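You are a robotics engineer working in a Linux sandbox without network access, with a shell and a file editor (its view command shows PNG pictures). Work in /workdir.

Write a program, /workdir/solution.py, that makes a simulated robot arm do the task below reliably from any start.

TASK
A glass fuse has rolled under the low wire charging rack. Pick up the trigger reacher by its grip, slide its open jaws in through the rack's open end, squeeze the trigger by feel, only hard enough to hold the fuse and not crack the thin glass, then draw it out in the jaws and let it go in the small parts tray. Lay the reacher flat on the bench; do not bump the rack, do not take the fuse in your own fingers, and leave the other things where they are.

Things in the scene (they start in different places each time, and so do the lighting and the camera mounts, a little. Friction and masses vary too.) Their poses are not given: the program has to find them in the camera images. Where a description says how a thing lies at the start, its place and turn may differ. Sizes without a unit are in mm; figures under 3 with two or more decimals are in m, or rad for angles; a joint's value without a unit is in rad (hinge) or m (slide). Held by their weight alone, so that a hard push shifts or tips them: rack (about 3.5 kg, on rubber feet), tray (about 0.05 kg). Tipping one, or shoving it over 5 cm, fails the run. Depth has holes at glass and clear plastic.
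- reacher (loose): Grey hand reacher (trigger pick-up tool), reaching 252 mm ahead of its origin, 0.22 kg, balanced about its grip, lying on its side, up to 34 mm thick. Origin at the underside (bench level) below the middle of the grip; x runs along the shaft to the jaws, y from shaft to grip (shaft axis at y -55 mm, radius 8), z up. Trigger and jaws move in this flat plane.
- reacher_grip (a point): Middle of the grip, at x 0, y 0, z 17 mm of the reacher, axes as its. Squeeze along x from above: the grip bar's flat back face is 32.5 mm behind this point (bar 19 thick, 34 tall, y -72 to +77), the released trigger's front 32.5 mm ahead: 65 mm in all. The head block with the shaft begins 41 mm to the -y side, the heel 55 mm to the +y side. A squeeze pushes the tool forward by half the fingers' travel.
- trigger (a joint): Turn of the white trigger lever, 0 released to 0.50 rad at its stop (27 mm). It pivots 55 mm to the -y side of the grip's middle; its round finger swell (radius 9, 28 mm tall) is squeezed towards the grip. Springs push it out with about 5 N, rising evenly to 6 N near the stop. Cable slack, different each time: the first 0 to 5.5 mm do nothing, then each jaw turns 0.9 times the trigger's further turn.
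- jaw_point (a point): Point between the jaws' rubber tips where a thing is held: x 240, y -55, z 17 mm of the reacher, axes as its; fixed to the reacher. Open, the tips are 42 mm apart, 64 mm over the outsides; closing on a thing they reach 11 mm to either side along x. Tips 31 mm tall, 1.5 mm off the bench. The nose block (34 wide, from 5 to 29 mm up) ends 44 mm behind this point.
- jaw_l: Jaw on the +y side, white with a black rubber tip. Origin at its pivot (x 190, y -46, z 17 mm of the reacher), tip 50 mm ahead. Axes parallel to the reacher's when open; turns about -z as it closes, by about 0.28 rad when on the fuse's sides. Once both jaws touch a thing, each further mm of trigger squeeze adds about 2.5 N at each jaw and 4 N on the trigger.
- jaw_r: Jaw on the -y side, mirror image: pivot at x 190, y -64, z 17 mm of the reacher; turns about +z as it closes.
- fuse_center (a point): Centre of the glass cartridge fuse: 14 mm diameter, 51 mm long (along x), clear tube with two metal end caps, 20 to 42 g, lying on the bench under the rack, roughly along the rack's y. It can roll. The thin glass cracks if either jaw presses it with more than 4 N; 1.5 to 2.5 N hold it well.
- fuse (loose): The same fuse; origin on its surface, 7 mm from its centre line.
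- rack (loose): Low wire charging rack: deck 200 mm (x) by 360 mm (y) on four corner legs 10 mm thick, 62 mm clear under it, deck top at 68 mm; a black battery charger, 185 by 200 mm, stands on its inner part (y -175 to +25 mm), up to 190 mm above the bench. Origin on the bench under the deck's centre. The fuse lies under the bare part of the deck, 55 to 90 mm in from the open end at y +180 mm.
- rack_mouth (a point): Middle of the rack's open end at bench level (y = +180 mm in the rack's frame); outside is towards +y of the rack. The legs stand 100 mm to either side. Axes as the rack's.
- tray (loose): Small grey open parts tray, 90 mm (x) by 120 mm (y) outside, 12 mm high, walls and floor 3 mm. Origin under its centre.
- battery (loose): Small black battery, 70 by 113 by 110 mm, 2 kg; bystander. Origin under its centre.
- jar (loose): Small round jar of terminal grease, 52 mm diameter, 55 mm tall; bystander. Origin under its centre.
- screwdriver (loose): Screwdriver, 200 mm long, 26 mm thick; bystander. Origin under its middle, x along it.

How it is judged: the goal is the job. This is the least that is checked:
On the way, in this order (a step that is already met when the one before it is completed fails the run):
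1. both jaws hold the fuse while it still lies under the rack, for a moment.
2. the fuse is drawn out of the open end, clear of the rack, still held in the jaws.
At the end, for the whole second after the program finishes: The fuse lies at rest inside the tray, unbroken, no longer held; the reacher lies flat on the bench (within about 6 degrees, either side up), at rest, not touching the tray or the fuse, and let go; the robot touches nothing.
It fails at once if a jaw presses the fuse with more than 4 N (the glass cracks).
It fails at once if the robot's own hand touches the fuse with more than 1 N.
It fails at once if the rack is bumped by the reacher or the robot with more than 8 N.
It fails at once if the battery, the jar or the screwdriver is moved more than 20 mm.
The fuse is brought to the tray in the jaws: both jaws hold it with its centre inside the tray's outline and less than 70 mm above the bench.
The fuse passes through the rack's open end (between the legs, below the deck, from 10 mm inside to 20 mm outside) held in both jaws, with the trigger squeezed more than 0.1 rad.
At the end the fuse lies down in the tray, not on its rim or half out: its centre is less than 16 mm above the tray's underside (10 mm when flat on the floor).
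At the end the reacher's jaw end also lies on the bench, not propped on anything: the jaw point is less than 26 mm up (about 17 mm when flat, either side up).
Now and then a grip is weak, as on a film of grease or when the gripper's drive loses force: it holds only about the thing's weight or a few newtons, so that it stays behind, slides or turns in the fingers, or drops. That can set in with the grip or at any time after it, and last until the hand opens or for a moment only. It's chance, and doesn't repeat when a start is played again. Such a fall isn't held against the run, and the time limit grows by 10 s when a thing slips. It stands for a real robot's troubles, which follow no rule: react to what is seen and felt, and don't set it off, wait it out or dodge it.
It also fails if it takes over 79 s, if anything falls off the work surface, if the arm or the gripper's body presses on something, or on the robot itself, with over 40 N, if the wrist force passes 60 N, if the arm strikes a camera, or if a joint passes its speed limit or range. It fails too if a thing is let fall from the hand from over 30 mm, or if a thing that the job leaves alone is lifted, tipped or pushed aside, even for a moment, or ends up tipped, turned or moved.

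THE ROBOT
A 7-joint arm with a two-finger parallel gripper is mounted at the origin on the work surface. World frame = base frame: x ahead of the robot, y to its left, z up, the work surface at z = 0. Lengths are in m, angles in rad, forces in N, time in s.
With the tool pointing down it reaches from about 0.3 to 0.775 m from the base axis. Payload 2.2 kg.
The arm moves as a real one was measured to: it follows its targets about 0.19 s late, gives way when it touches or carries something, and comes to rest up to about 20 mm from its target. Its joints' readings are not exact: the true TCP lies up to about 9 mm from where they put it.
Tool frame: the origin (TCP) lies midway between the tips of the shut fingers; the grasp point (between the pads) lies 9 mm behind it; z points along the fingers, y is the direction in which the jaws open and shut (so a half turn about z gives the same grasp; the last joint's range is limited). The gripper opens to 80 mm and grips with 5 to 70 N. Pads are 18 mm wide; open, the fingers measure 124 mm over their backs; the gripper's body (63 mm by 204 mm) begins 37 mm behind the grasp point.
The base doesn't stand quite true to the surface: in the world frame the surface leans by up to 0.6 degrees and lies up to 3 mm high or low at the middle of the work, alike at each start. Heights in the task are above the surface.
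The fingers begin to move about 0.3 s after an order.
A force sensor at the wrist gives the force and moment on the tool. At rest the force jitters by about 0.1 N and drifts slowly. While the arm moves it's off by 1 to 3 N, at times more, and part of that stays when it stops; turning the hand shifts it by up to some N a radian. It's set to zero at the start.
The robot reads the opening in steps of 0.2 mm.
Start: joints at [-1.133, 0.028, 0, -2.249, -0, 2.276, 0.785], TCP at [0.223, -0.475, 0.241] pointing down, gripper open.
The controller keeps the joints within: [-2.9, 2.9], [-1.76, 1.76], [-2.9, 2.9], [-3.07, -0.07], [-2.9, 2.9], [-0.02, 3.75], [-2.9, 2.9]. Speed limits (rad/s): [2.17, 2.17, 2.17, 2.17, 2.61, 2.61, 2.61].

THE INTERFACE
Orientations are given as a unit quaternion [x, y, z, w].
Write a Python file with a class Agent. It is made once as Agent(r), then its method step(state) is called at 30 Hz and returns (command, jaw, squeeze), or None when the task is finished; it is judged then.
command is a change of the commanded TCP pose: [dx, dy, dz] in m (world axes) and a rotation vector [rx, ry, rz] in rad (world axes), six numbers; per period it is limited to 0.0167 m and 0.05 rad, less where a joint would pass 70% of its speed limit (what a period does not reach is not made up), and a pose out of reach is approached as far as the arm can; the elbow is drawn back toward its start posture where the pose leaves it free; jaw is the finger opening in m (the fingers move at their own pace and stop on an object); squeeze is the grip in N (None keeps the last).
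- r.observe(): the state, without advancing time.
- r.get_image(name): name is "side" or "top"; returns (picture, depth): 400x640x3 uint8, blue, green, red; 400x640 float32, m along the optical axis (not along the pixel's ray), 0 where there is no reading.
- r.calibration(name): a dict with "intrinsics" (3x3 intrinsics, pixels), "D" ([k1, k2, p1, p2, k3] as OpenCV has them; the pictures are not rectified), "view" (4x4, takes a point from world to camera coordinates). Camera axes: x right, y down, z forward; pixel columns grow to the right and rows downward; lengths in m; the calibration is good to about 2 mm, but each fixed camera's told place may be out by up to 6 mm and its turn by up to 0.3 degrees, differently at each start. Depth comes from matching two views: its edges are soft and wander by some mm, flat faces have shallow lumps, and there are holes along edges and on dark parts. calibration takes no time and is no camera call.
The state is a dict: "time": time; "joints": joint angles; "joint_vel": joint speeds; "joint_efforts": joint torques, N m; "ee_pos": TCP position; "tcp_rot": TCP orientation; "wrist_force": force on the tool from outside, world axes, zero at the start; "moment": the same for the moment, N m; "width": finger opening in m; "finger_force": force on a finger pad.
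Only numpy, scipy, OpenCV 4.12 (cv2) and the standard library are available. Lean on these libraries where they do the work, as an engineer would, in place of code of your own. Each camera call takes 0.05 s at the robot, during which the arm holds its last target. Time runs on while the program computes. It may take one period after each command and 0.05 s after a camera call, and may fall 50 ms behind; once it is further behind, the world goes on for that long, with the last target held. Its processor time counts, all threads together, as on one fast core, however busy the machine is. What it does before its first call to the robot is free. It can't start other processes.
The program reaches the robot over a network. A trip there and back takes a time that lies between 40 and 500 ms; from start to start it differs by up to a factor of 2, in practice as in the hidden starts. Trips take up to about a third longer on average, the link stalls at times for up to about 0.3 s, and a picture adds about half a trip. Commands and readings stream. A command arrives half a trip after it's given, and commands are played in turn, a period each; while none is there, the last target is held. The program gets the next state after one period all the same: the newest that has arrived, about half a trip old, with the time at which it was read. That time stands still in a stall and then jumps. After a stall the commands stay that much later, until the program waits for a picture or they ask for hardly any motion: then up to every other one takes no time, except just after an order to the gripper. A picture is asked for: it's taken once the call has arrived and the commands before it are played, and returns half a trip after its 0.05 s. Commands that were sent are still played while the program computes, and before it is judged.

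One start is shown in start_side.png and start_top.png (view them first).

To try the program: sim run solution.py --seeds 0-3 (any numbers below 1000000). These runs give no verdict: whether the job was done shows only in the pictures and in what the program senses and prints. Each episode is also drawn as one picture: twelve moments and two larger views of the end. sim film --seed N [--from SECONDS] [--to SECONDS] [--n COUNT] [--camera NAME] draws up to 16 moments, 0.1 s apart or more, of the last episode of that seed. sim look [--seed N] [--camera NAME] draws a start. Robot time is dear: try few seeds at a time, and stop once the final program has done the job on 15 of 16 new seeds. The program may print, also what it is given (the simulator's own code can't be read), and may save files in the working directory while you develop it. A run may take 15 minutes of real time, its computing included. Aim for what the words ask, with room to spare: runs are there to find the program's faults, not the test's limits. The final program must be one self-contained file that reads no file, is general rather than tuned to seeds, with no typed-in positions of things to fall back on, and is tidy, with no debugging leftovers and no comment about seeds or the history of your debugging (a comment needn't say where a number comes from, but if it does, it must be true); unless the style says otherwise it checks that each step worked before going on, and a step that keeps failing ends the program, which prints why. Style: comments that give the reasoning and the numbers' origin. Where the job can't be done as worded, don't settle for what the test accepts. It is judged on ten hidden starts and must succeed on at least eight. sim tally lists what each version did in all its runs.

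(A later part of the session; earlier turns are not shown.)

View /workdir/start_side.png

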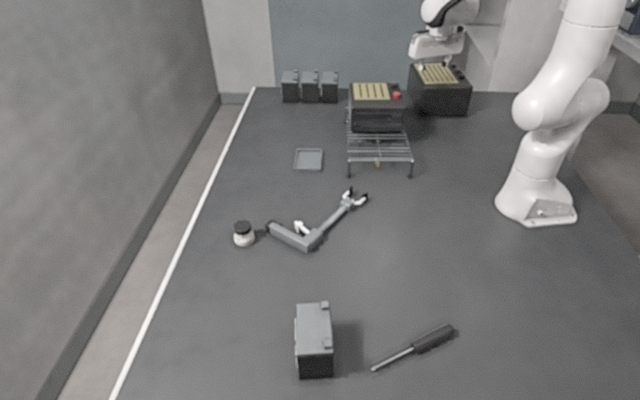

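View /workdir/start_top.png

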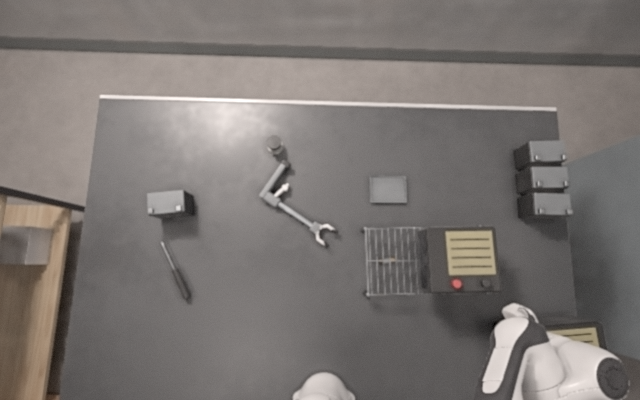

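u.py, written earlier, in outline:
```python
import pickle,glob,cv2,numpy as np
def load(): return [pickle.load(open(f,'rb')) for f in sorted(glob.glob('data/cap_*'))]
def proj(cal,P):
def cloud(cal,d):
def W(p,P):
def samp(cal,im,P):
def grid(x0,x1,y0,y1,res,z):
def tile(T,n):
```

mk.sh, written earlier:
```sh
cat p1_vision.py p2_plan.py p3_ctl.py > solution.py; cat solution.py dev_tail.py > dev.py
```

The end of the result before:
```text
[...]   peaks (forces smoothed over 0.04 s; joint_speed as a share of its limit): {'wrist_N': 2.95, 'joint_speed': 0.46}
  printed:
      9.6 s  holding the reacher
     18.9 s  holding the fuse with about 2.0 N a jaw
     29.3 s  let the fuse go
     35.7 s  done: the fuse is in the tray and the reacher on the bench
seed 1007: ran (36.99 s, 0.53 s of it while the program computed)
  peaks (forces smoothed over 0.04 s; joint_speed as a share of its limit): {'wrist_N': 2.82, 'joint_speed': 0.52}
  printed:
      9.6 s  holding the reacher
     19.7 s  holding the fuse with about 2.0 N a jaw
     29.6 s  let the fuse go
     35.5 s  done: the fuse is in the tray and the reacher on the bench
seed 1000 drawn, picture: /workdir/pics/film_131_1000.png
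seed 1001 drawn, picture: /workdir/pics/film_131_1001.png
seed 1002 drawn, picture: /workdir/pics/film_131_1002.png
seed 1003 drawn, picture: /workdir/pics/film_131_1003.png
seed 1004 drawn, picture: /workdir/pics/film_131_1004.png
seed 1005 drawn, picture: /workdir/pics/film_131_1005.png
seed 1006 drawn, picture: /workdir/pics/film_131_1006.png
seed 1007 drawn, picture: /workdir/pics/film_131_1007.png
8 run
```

```bash
cd /workdir; sim run solution.py --seeds 1008-1015 | grep -v drawn; python3 - <<'E'
from u import *
T=[]
for s in range(1000,1016):
    im=cv2.imread(glob.glob('pics/film_*_%d.png'%s)[0]);a=im[675:]
    t=np.hstack([a[100:340,110:480],a[100:340,780:1060]]);cv2.putText(t,str(s),(3,15),0,.5,(0,255,255));T.append(t)
cv2.imwrite('a.png',tile(T,3))
E
```

View /workdir/a.png

```text
seed 1008: ran (38.38 s, 0.57 s of it while the program computed)
  peaks (forces smoothed over 0.04 s; joint_speed as a share of its limit): {'wrist_N': 3.14, 'joint_speed': 0.57}
  printed:
     10.6 s  holding the reacher
     20.2 s  holding the fuse with about 2.0 N a jaw
     30.2 s  let the fuse go
     36.9 s  done: the fuse is in the tray and the reacher on the bench
seed 1009: ran (37.45 s, 0.55 s of it while the program computed)
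  peaks (forces smoothed over 0.04 s; joint_speed as a share of its limit): {'wrist_N': 3.1, 'joint_speed': 0.51}
  printed:
      9.7 s  holding the reacher
     19.9 s  holding the fuse with about 1.9 N a jaw
     29.7 s  let the fuse go
     35.8 s  done: the fuse is in the tray and the reacher on the bench
seed 1010: ran (35.81 s, 0.53 s of it while the program computed)
  peaks (forces smoothed over 0.04 s; joint_speed as a share of its limit): {'wrist_N': 3.13, 'joint_speed': 0.62}
  printed:
     10.0 s  holding the reacher
     18.3 s  holding the fuse with about 2.0 N a jaw
     28.4 s  let the fuse go
     34.3 s  done: the fuse is in the tray and the reacher on the bench
seed 1011: ran (52.13 s, 0.58 s of it while the program computed)
  peaks (forces smoothed over 0.04 s; joint_speed as a share of its limit): {'wrist_N': 2.93, 'joint_speed': 0.56}
  printed:
      0.0 s  sliding the reacher by its shaft to make room at the grip
     23.5 s  holding the reacher
     35.1 s  holding the fuse with about 1.9 N a jaw
     44.4 s  let the fuse go
     50.5 s  done: the fuse is in the tray and the reacher on the bench
seed 1012: ran (48.86 s, 0.62 s of it while the program computed)
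  peaks (forces smoothed over 0.04 s; joint_speed as a share of its limit): {'wrist_N': 3.56, 'joint_speed': 0.54}
  printed:
      0.0 s  sliding the reacher by its shaft to make room at the grip
     19.4 s  holding the reacher
     28.1 s  holding the fuse with about 2.0 N a jaw
     41.2 s  let the fuse go
     47.3 s  done: the fuse is in the tray and the reacher on the bench
seed 1013: ran (49.7 s, 0.54 s of it while the program computed)
  peaks (forces smoothed over 0.04 s; joint_speed as a share of its limit): {'wrist_N': 3.25, 'joint_speed': 0.55}
  printed:
      0.0 s  sliding the reacher by its shaft to make room at the grip
     22.4 s  holding the reacher
     31.6 s  holding the fuse with about 1.9 N a jaw
     42.1 s  let the fuse go
     48.1 s  done: the fuse is in the tray and the reacher on the bench
seed 1014: ran (47.81 s, 0.54 s of it while the program computed)
  peaks (forces smoothed over 0.04 s; joint_speed as a share of its limit): {'wrist_N': 2.96, 'joint_speed': 0.56}
  printed:
      0.0 s  sliding the reacher by its shaft to make room at the grip
     19.1 s  holding the reacher
     29.6 s  holding the fuse with about 2.0 N a jaw
     40.3 s  let the fuse go
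     46.3 s  done: the fuse is in the tray and the reacher on the bench
seed 1015: ran (44.32 s, 1.5 s of it while the program computed)
  peaks (forces smoothed over 0.04 s; joint_speed as a share of its limit): {'wrist_N': 3.19, 'joint_speed': 0.61}
  printed:
     10.3 s  holding the reacher
     19.5 s  holding the fuse with about 1.9 N a jaw
     33.5 s  let the fuse go
     42.7 s  done: the fuse is in the tray and the reacher on the bench
8 run
```

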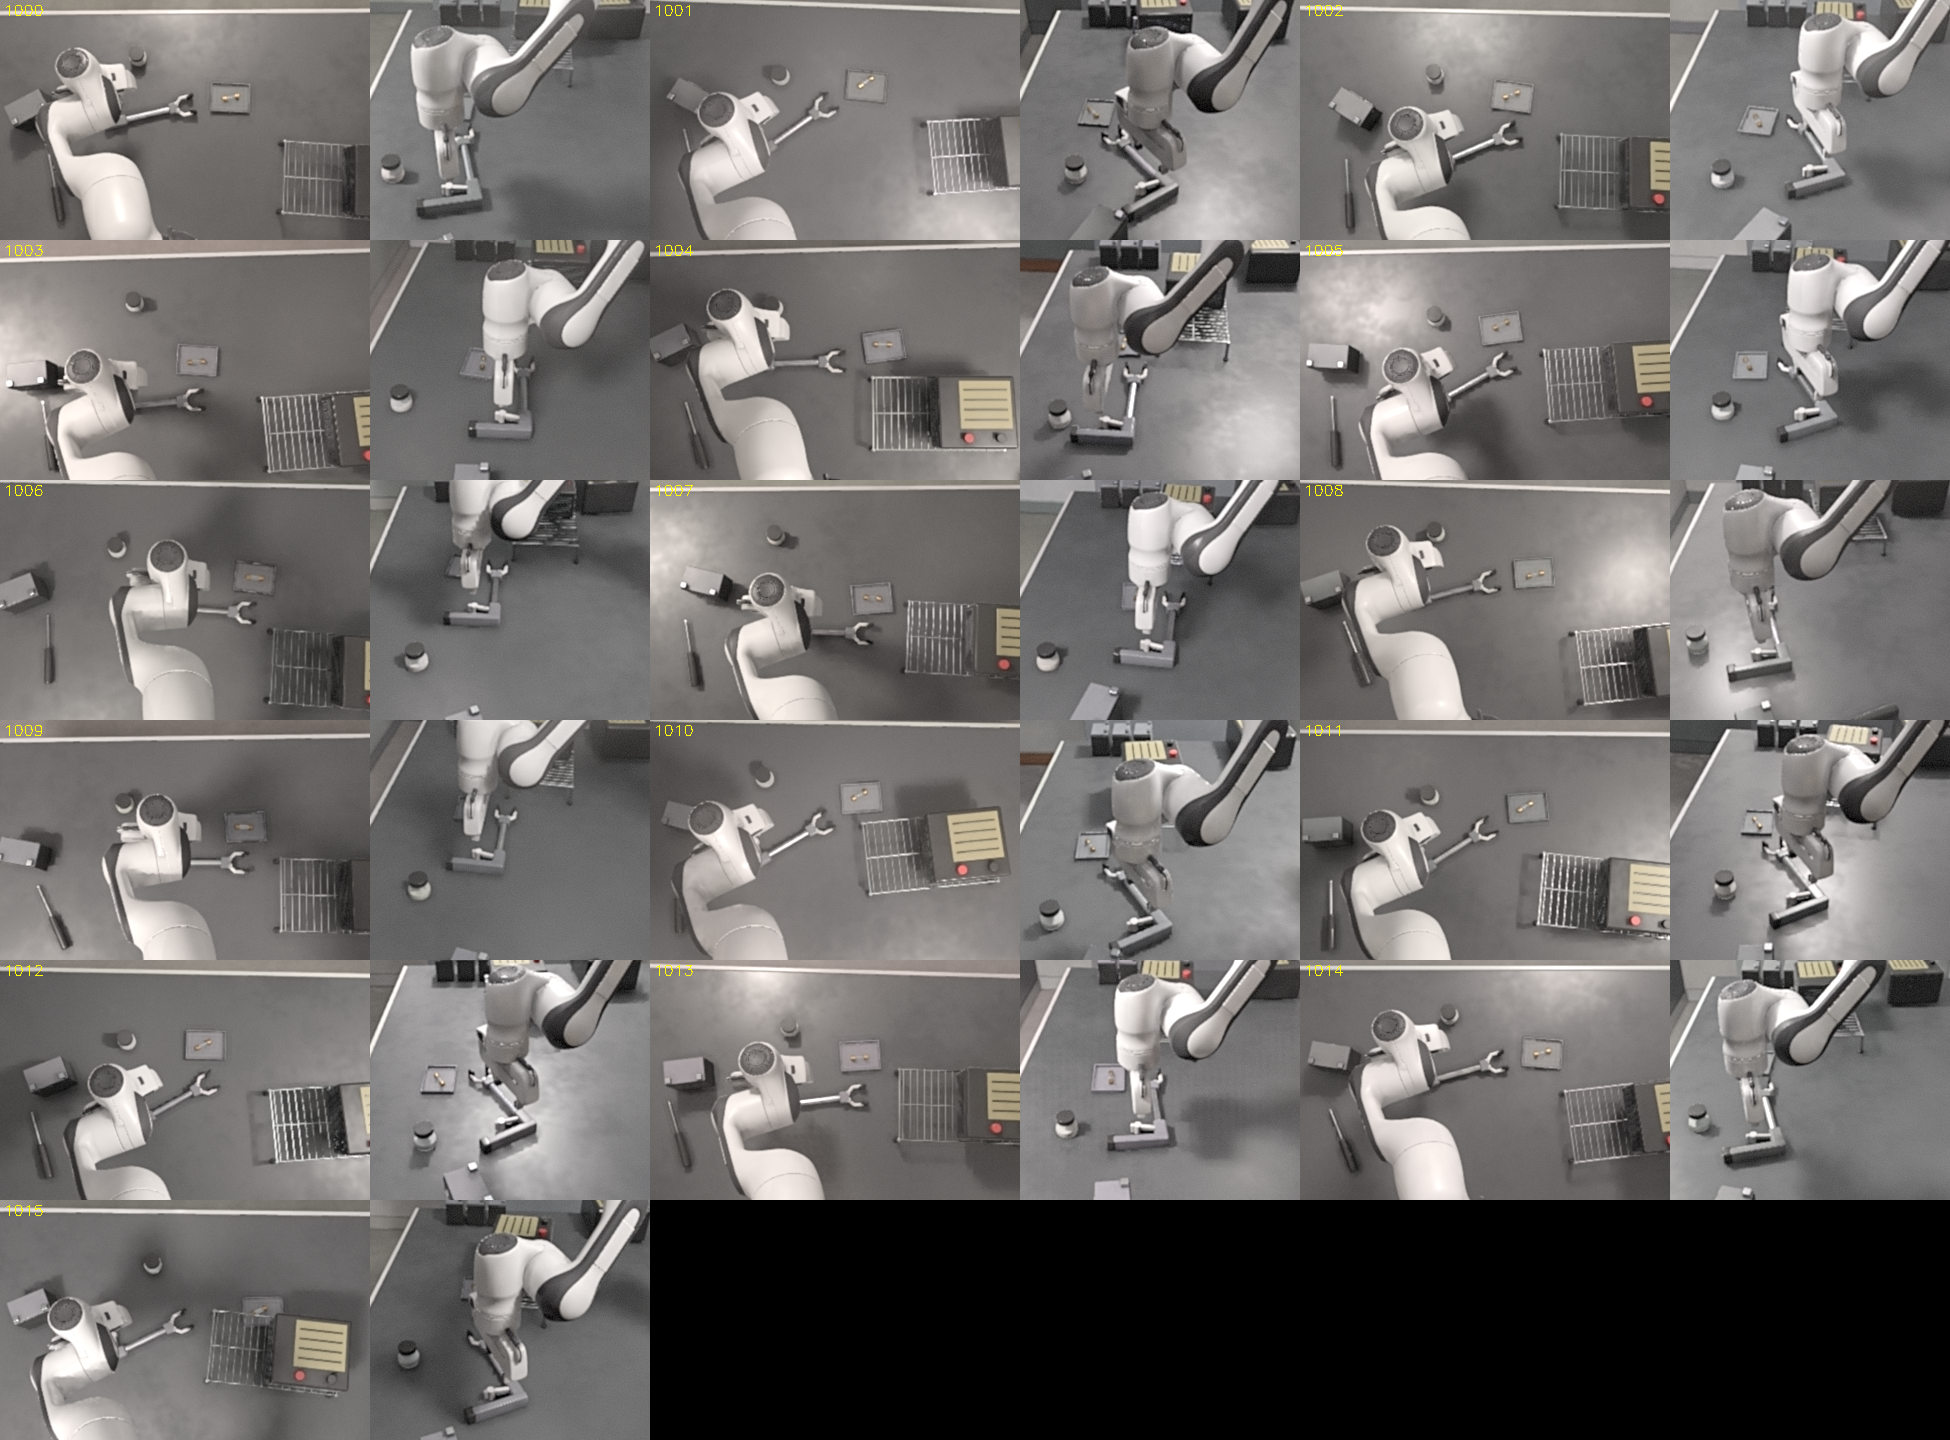

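```bash
cd /workdir; python3 - <<'E'
from u import *
T=[]
for s in range(1000,1016):
    im=cv2.imread(glob.glob('pics/film_*_%d.png'%s)[0]);a=im[:225,:300,1];b=im[450:675,900:1200,1]
    t=cv2.resize(np.dstack([a,b,b])[45:225,70:250],None,fx=2.5,fy=2.5,interpolation=cv2.INTER_CUBIC);cv2.putText(t,str(s),(3,15),0,.5,(0,255,255));T.append(t)
cv2.imwrite('a.png',tile(T,4))
E
sed -n 320,490p solution.py; grep -n -i "seed\|pickle\|open(" solution.py; sim tally | tail -15; mkdir -p dev_files; mv p?_*.py dev*.py i?.py inj.py o?.txt e1.py x.py z*.py t[dpv]*.py fr*.py ev.py pl.py v.py cap.py mk.sh RK.pkl m_*.png old data dev_files/; ls
```

View /workdir/a.png

```text
    step, border = 0.002, 11
    x0, x1, y0, y1 = region
    grid = lattice(x0 - border * step, x1 + border * step, y0 - border * step, y1 + border * step, step)
    plan = np.maximum(top.sample(warm, apply(frame, grid)), 0)
    rows, columns = np.subtract(plan.shape, 2 * border)
    found = []
    for turn in turns:
        du, dv = np.round(np.array([np.cos(turn), np.sin(turn)]) * CAP_OFFSET / step).astype(int)
        one, other = (plan[border + s * dv:, border + s * du:][:rows, :columns] for s in (1, -1))
        _, value, _, (u, v) = cv2.minMaxLoc(one * other)
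        found.append((value, *grid[v + border, u + border, :2], turn))
    _, x, y, turn = max(found)
    caps = np.array([[(CAP_OFFSET, 0, 0), (-CAP_OFFSET, 0, 0)]])

    def moved(q):
        return frame @ pose(x + q[0], y + q[1], yaw=turn + q[2])

    q, strength = polish(lambda q: np.sqrt(np.maximum(top.sample(warm, apply(moved(q), caps)), 0).prod()),
                         [0.002, 0.002, 0.08])
    return moved(q), strength


def find_tray(pictures, rack, reacher):
    """The tray is too low for the depth and its grey varies, so it is found as a rectangle of
    edges. An edge counts for a pose, bare bench against it, and what is hidden counts nothing."""
    step = 0.003
    grid = lattice(*BENCH, step, 0.008)
    views = []
    for picture in pictures:
        hidden = picture.cover((rack, [RACK_DECK, RACK_CHARGER] + RACK_LEGS), (reacher, REACHER_BOXES))
        hidden |= cv2.blur(picture.height(), (3, 3)) > 0.022
        seen = 1 - picture.sample(cv2.dilate(hidden, np.ones((5, 5))).astype(np.float32), grid)
        plan = cv2.GaussianBlur(picture.sample(picture.grey, grid), (0, 0), 0.7)
        gx, gy = cv2.Sobel(plan, -1, 1, 0), cv2.Sobel(plan, -1, 0, 1)
        views.append((gx, gy, seen, 3 * np.median(np.hypot(gx, gy))))
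    # The tray cannot lie where something tall stands (the rack's deck stands clear of the bench).
    top = pictures[0]
    tall = (top.height() > 0.04) & (cv2.dilate(top.cover((rack, [RACK_DECK, RACK_CHARGER])), np.ones((7, 7))) == 0)
    taken = cv2.blur(top.sample(tall.astype(np.float32), grid), (31, 31)) > 0.02
    half, found = 28, []
    for yaw in np.radians(np.arange(-90, 90, 5)):
        total = 0
        for axis in (0, 1):
            normal, along = pose(yaw=yaw)[:2, axis], pose(yaw=yaw)[:2, 1 - axis]
            nx, ny = normal.tolist()
            evidence = 0
            for gx, gy, seen, noise in views:
                edge = cv2.blur((gx * nx + gy * ny) ** 2, (3, 3))
                evidence = evidence + seen * (edge / (edge + noise ** 2) - 0.4)
            walls = np.zeros((2 * half + 1,) * 2, np.float32)
            for side in (1, -1):
                ends = [side * normal * (TRAY_HALF[axis] - MM) + s * along * TRAY_HALF[1 - axis] for s in (1, -1)]
                a, b = np.int32((np.array(ends) / step + half) * 16).tolist()
                cv2.line(walls, a, b, 1.0, 1, shift=4)
            walls *= TRAY_HALF[1 - axis] / TRAY_HALF.sum() / walls.sum()
            total = total + cv2.filter2D(evidence, -1, cv2.GaussianBlur(walls, (0, 0), 0.8))
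        _, value, _, (u, v) = cv2.minMaxLoc(total, np.uint8(~taken))
        found.append((value, *grid[v, u, :2], yaw))
    value, x, y, yaw = max(found)
    if value < 0.1:
        raise Failure("the tray is not to be seen")
    return pose(x, y, yaw=yaw)


def find_bystanders(top, rack, reacher):
    """Points of all else that stands on the bench, as columns from each top downwards."""
    known = cv2.dilate(top.cover((rack, [RACK_DECK, RACK_CHARGER] + RACK_LEGS), (reacher, REACHER_BOXES)),
                       np.ones((7, 7)))
    height = cv2.medianBlur(top.height(), 3)
    # Lumps in the depth stay under 15 mm; the opening removes stray pixels.
    raised = cv2.morphologyEx(np.uint8((height > 0.015) & (height < 0.2) & (known == 0)),
                              cv2.MORPH_OPEN, np.ones((2, 2))) > 0
    points = np.c_[top.cloud()[raised][:, :2], height[raised]]
    points = points[((points[:, :2] > BENCH[::2]) & (points[:, :2] < BENCH[1::2])).all(1)]
    columns = np.vstack([points * (1, 1, share) for share in (1.0, 0.75, 0.5, 0.25)])
    return columns[np.unique(np.round(columns / (0.008, 0.008, 0.02)), axis=0, return_index=True)[1]]


def find_wrist_cap(top, hand):
    """How far the wrist is seen from where `hand` puts it (x, y), or None."""
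    angles = np.linspace(0, 2 * np.pi, 48, endpoint=False)
    ring = np.c_[np.cos(angles), np.sin(angles), 0 * angles]
    rings = apply(hand @ pose(z=-WRIST_CAP_BEHIND),
                  [ring * (WRIST_CAP_RADIUS + 0.004), ring * (WRIST_CAP_RADIUS - 0.004)])

    def contrast(shifts):
        values = top.sample(top.grey, rings.reshape(1, -1, 3) + shifts[:, None]).reshape(len(shifts), 2, -1)
        return np.tanh(2 * (values[:, 0] - values[:, 1])).mean(1)

    shifts = lattice(-0.024, 0.024, -0.024, 0.024, 0.003).reshape(-1, 3)
    start = shifts[contrast(shifts).argmax()]
    q, best = polish(lambda q: contrast((start + (*q, 0))[None])[0], [0.002, 0.002])
    return start[:2] + q if best > 0.3 else None


# ---------------------------------------------------------------- planning
# A stance is (x, y, z, yaw, pitch) of the reacher's origin. The empty hand uses the stance of the
# reacher that it would be holding.

# Travelling, the tips are 19 mm up and the tool nearly level: 7 mm over the tray's rim and 12 mm
# under the deck. At the steep pitch all of it but the tips clears the rim when they are down.
TRAVEL_HEIGHT, TRAVEL_PITCH, STEEP_PITCH = 0.019, 0.045, 0.15
OPEN_HEIGHT = 0.030     # away from the rack, where moves are brisker and so less exact
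ROOM = 0.014            # clearance that is enough; where it cannot be had, the most is taken
LEAST_ROOM = 0.002
REACH = (0.32, 0.755)   # the arm's 0.3 to 0.775 m, less its errors


def with_wrist_yaw(stance):
    """The same stance with the yaw counted from the middle of the last joint's range, so that
    moves between stances never turn through that joint's ends. Also returns that joint's angle."""
    middle = np.arctan2(stance[1], stance[0]) - np.pi / 4
    joint = wrap(middle - stance[3])
    return np.r_[stance[:3], middle - joint, stance[4]], joint


def stance_of(T):
    return with_wrist_yaw(np.r_[T[:3, 3], yaw_of(T), -np.arcsin(T[2, 0])])[0]


def tips_at(xy, yaw, height=TRAVEL_HEIGHT, pitch=TRAVEL_PITCH):
    return stance_of(pose(*xy, height, yaw, pitch) @ pose(*-TIPS))


def tips_of(stance):
    return apply(pose(*stance), TIPS)


def at_height(stance, height=TRAVEL_HEIGHT, pitch=TRAVEL_PITCH):
    return tips_at(tips_of(stance)[:2], stance[3], height, pitch)


def shifted(stance, ahead=0.0, left=0.0, up=0.0):
    return np.r_[stance[:3] + apply(pose(yaw=stance[3]), (ahead, left, up)), stance[3:]]


def reachable(path):
    return all(REACH[0] < np.hypot(*stance[:2]) < REACH[1] and abs(with_wrist_yaw(stance)[1]) < 2.7
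               for stance in path)


def path_length(a, b):
    """Longest way that the grip or the tips go."""
    return max(np.linalg.norm(b[:3] - a[:3]), np.linalg.norm(tips_of(b) - tips_of(a)), 0.2 * abs(b[3] - a[3]))


def obstacle(points, factor=1.0):
    return np.c_[points, np.full(len(points), factor)]


def clearance(boxes, path, points, good_enough=ROOM, give_up=-1.0):
    """Least gap between boxes carried along a path of stances and obstacle points (x, y, z, factor
    on gaps to it). Heights are known about twice as well as places, so a gap in height counts double."""
    boxes = np.array(boxes) * MM
    low, high = boxes[:, ::2], boxes[:, 1::2]
    stances = [path[0]] + [a + (b - a) * u for a, b in zip(path, path[1:])
                           for u in np.linspace(0, 1, int(path_length(a, b) / 0.012) + 2)[1:]]
    least = good_enough
    for stance in stances:
        T = pose(*stance)
        local = (points[:, :3] - T[:3, 3]) @ T[:3, :3]
        near = ((local > low.min(0) - least) & (local < high.max(0) + least)).all(1)
        if near.any():
            gaps = np.maximum(np.maximum(low - local[near, None], local[near, None] - high), 0) * (1, 1, 2)
            least = min(least, (np.sqrt((gaps ** 2).sum(-1).min(1)) * points[near, 3]).min())
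            if least < give_up:
                break
    return least


def roomiest(options, boxes, points, what, enough=ROOM):
versions 1-2: 32 runs
version 3, x.py: 3 runs, on seeds 0-2; peak wrist force 3 N, highest fall 16 mm, largest shift of a thing to be left alone 0 mm
version 4, dev.py: 3 runs, on seeds 0-2; peak wrist force 3 N, highest fall 0 mm, largest shift of a thing to be left alone 0 mm
version 5, dev.py: 4 runs, on seeds 0-3; peak wrist force 3 N, highest fall 0 mm, largest shift of a thing to be left alone 2 mm
version 6, dev.py: 4 runs, on seeds 4-7; peak wrist force 3 N, highest fall 0 mm, largest shift of a thing to be left alone 0 mm
version 7, dev.py: 8 runs, on seeds 12-19; peak wrist force 4 N, highest fall 1 mm, largest shift of a thing to be left alone 0 mm
version 8, i3.py: 1 runs, on seeds 22; peak wrist force 4 N, highest fall 1 mm, largest shift of a thing to be left alone 0 mm
version 9, i4.py: 1 runs, on seeds 23; peak wrist force 3 N, highest fall 18 mm, largest shift of a thing to be left alone 0 mm
version 10, i1.py: 1 runs, on seeds 20; peak wrist force 3 N, highest fall 12 mm, largest shift of a thing to be left alone 0 mm
version 11, i2.py: 1 runs, on seeds 21; peak wrist force 4 N, highest fall 26 mm, largest shift of a thing to be left alone 1 mm
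version 12, cap.py: 64 runs, on seeds 100-163; peak wrist force 0 N, highest fall 0 mm, largest shift of a thing to be left alone 0 mm
version 13, i3.py: 1 runs, on seeds 22; peak wrist force 4 N, highest fall 54 mm, largest shift of a thing to be left alone 0 mm
version 14, solution.py as it stands: 16 runs, on seeds 1000-1015; peak wrist force 4 N, highest fall 2 mm, largest shift of a thing to be left alone 0 mm
a.png
b.png
dev_files
pics
solution.py
start_side.png
start_top.png
u.py
```

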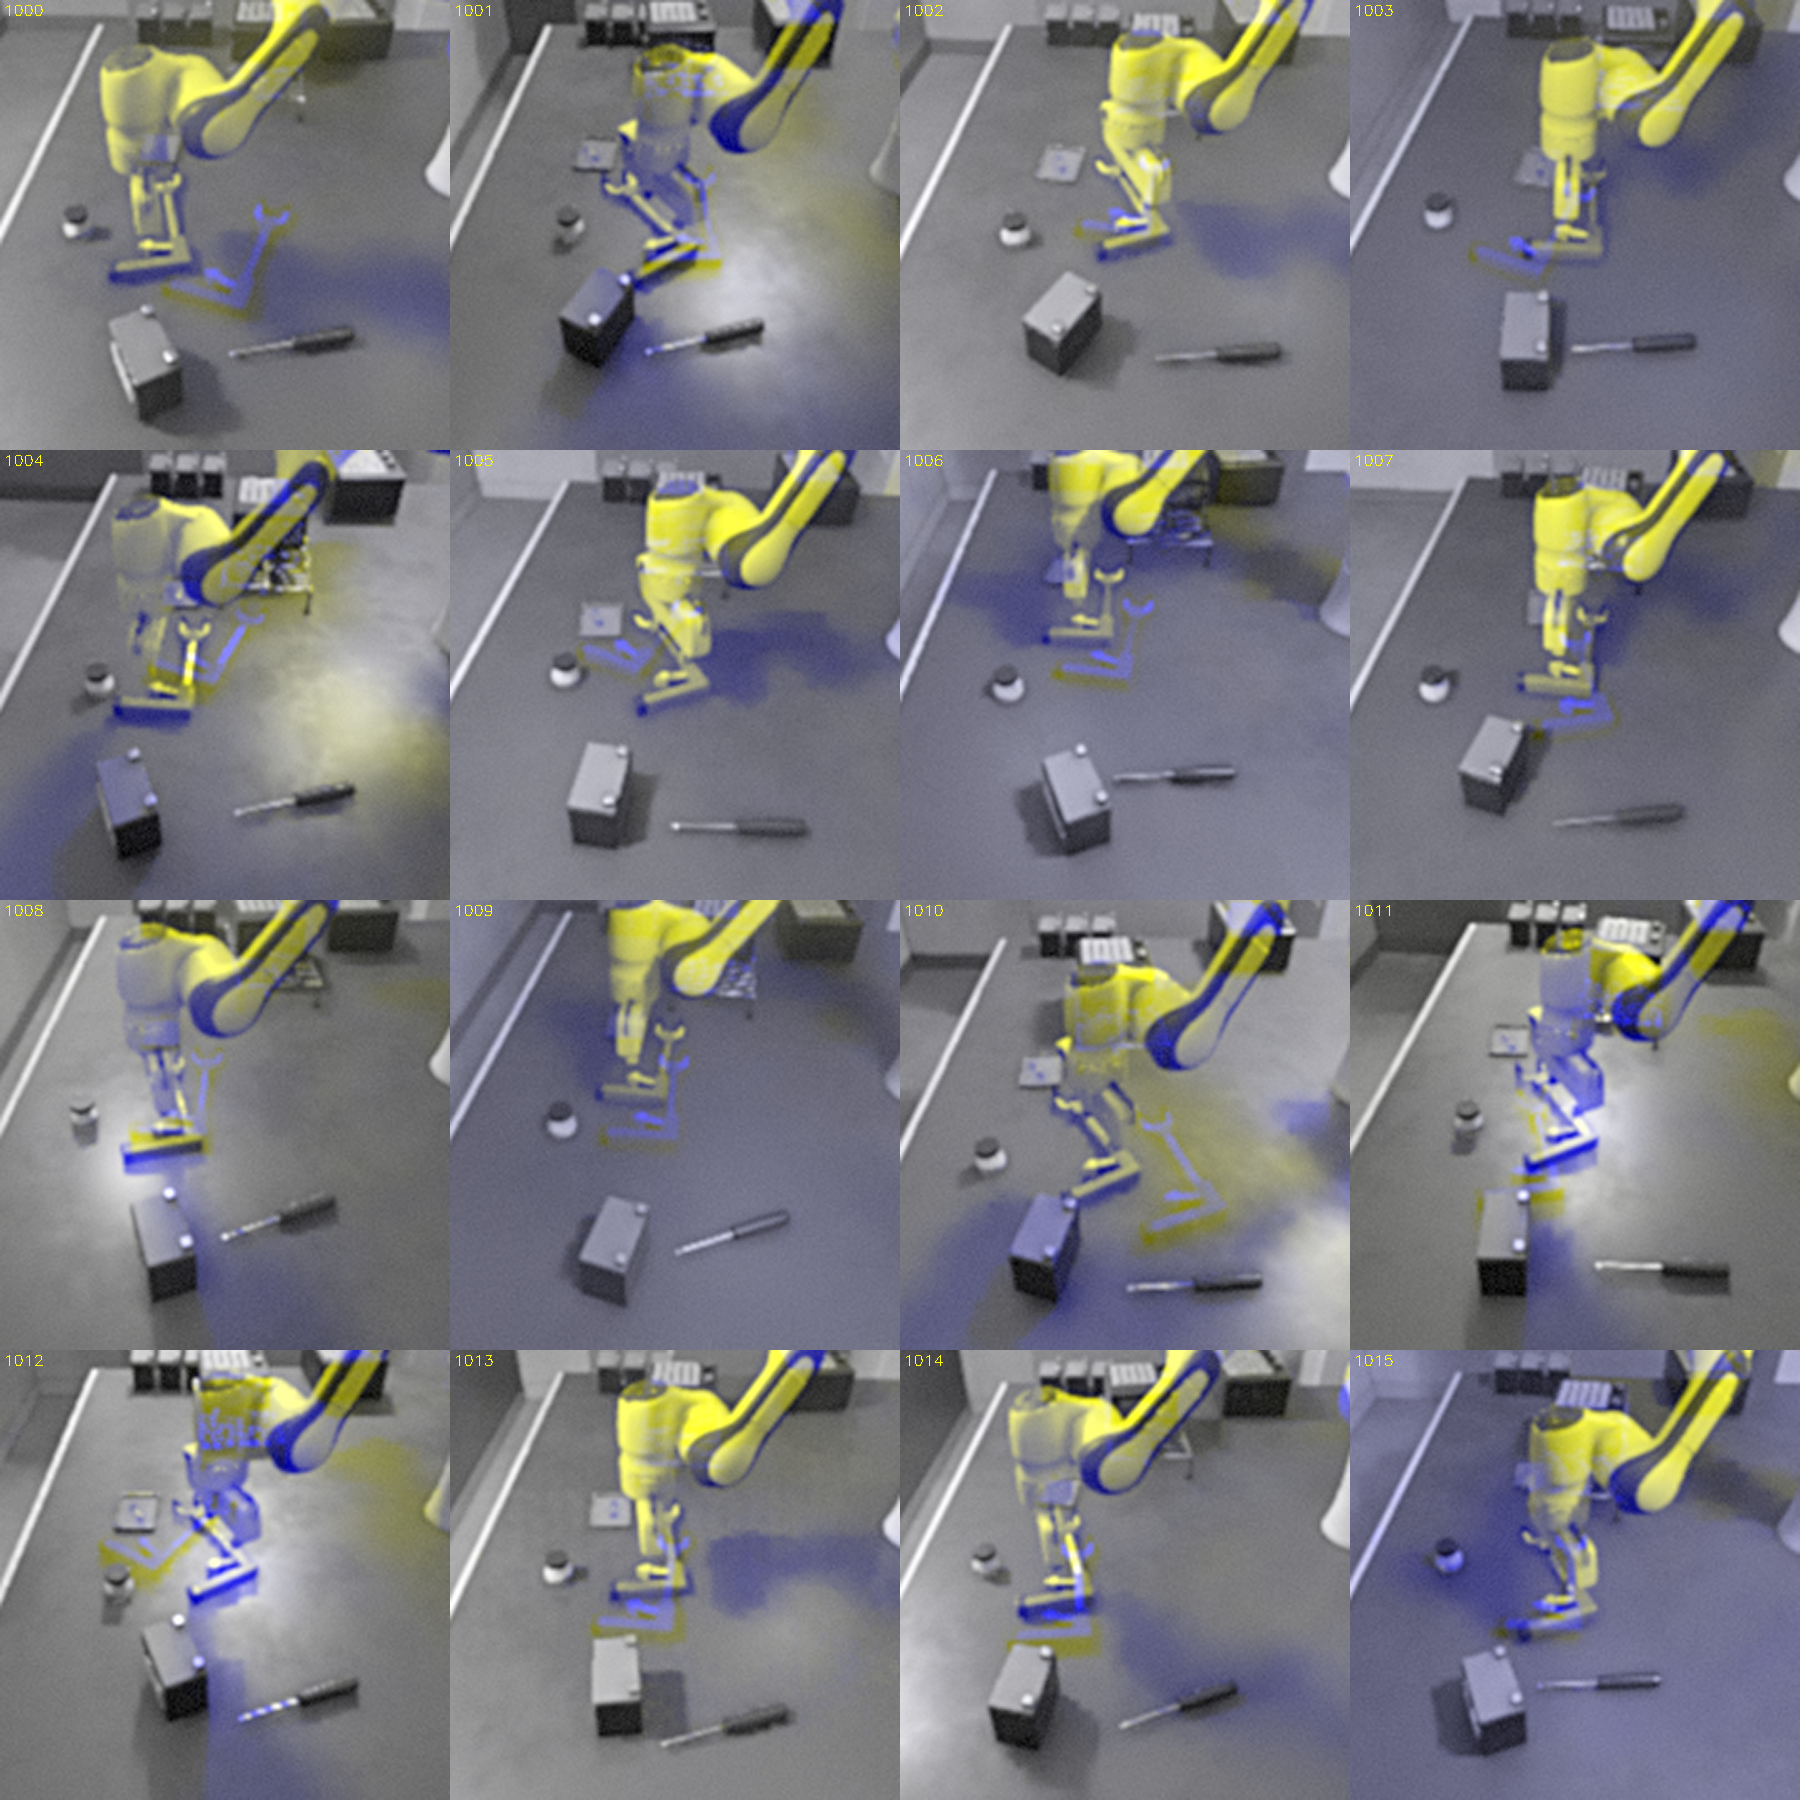

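```bash
cd /workdir; mv u.py a.png b.png dev_files/; rm -rf __pycache__; ls; wc -l solution.py
```

```text
dev_files
pics
solution.py
start_side.png
start_top.png
1162 solution.py
```

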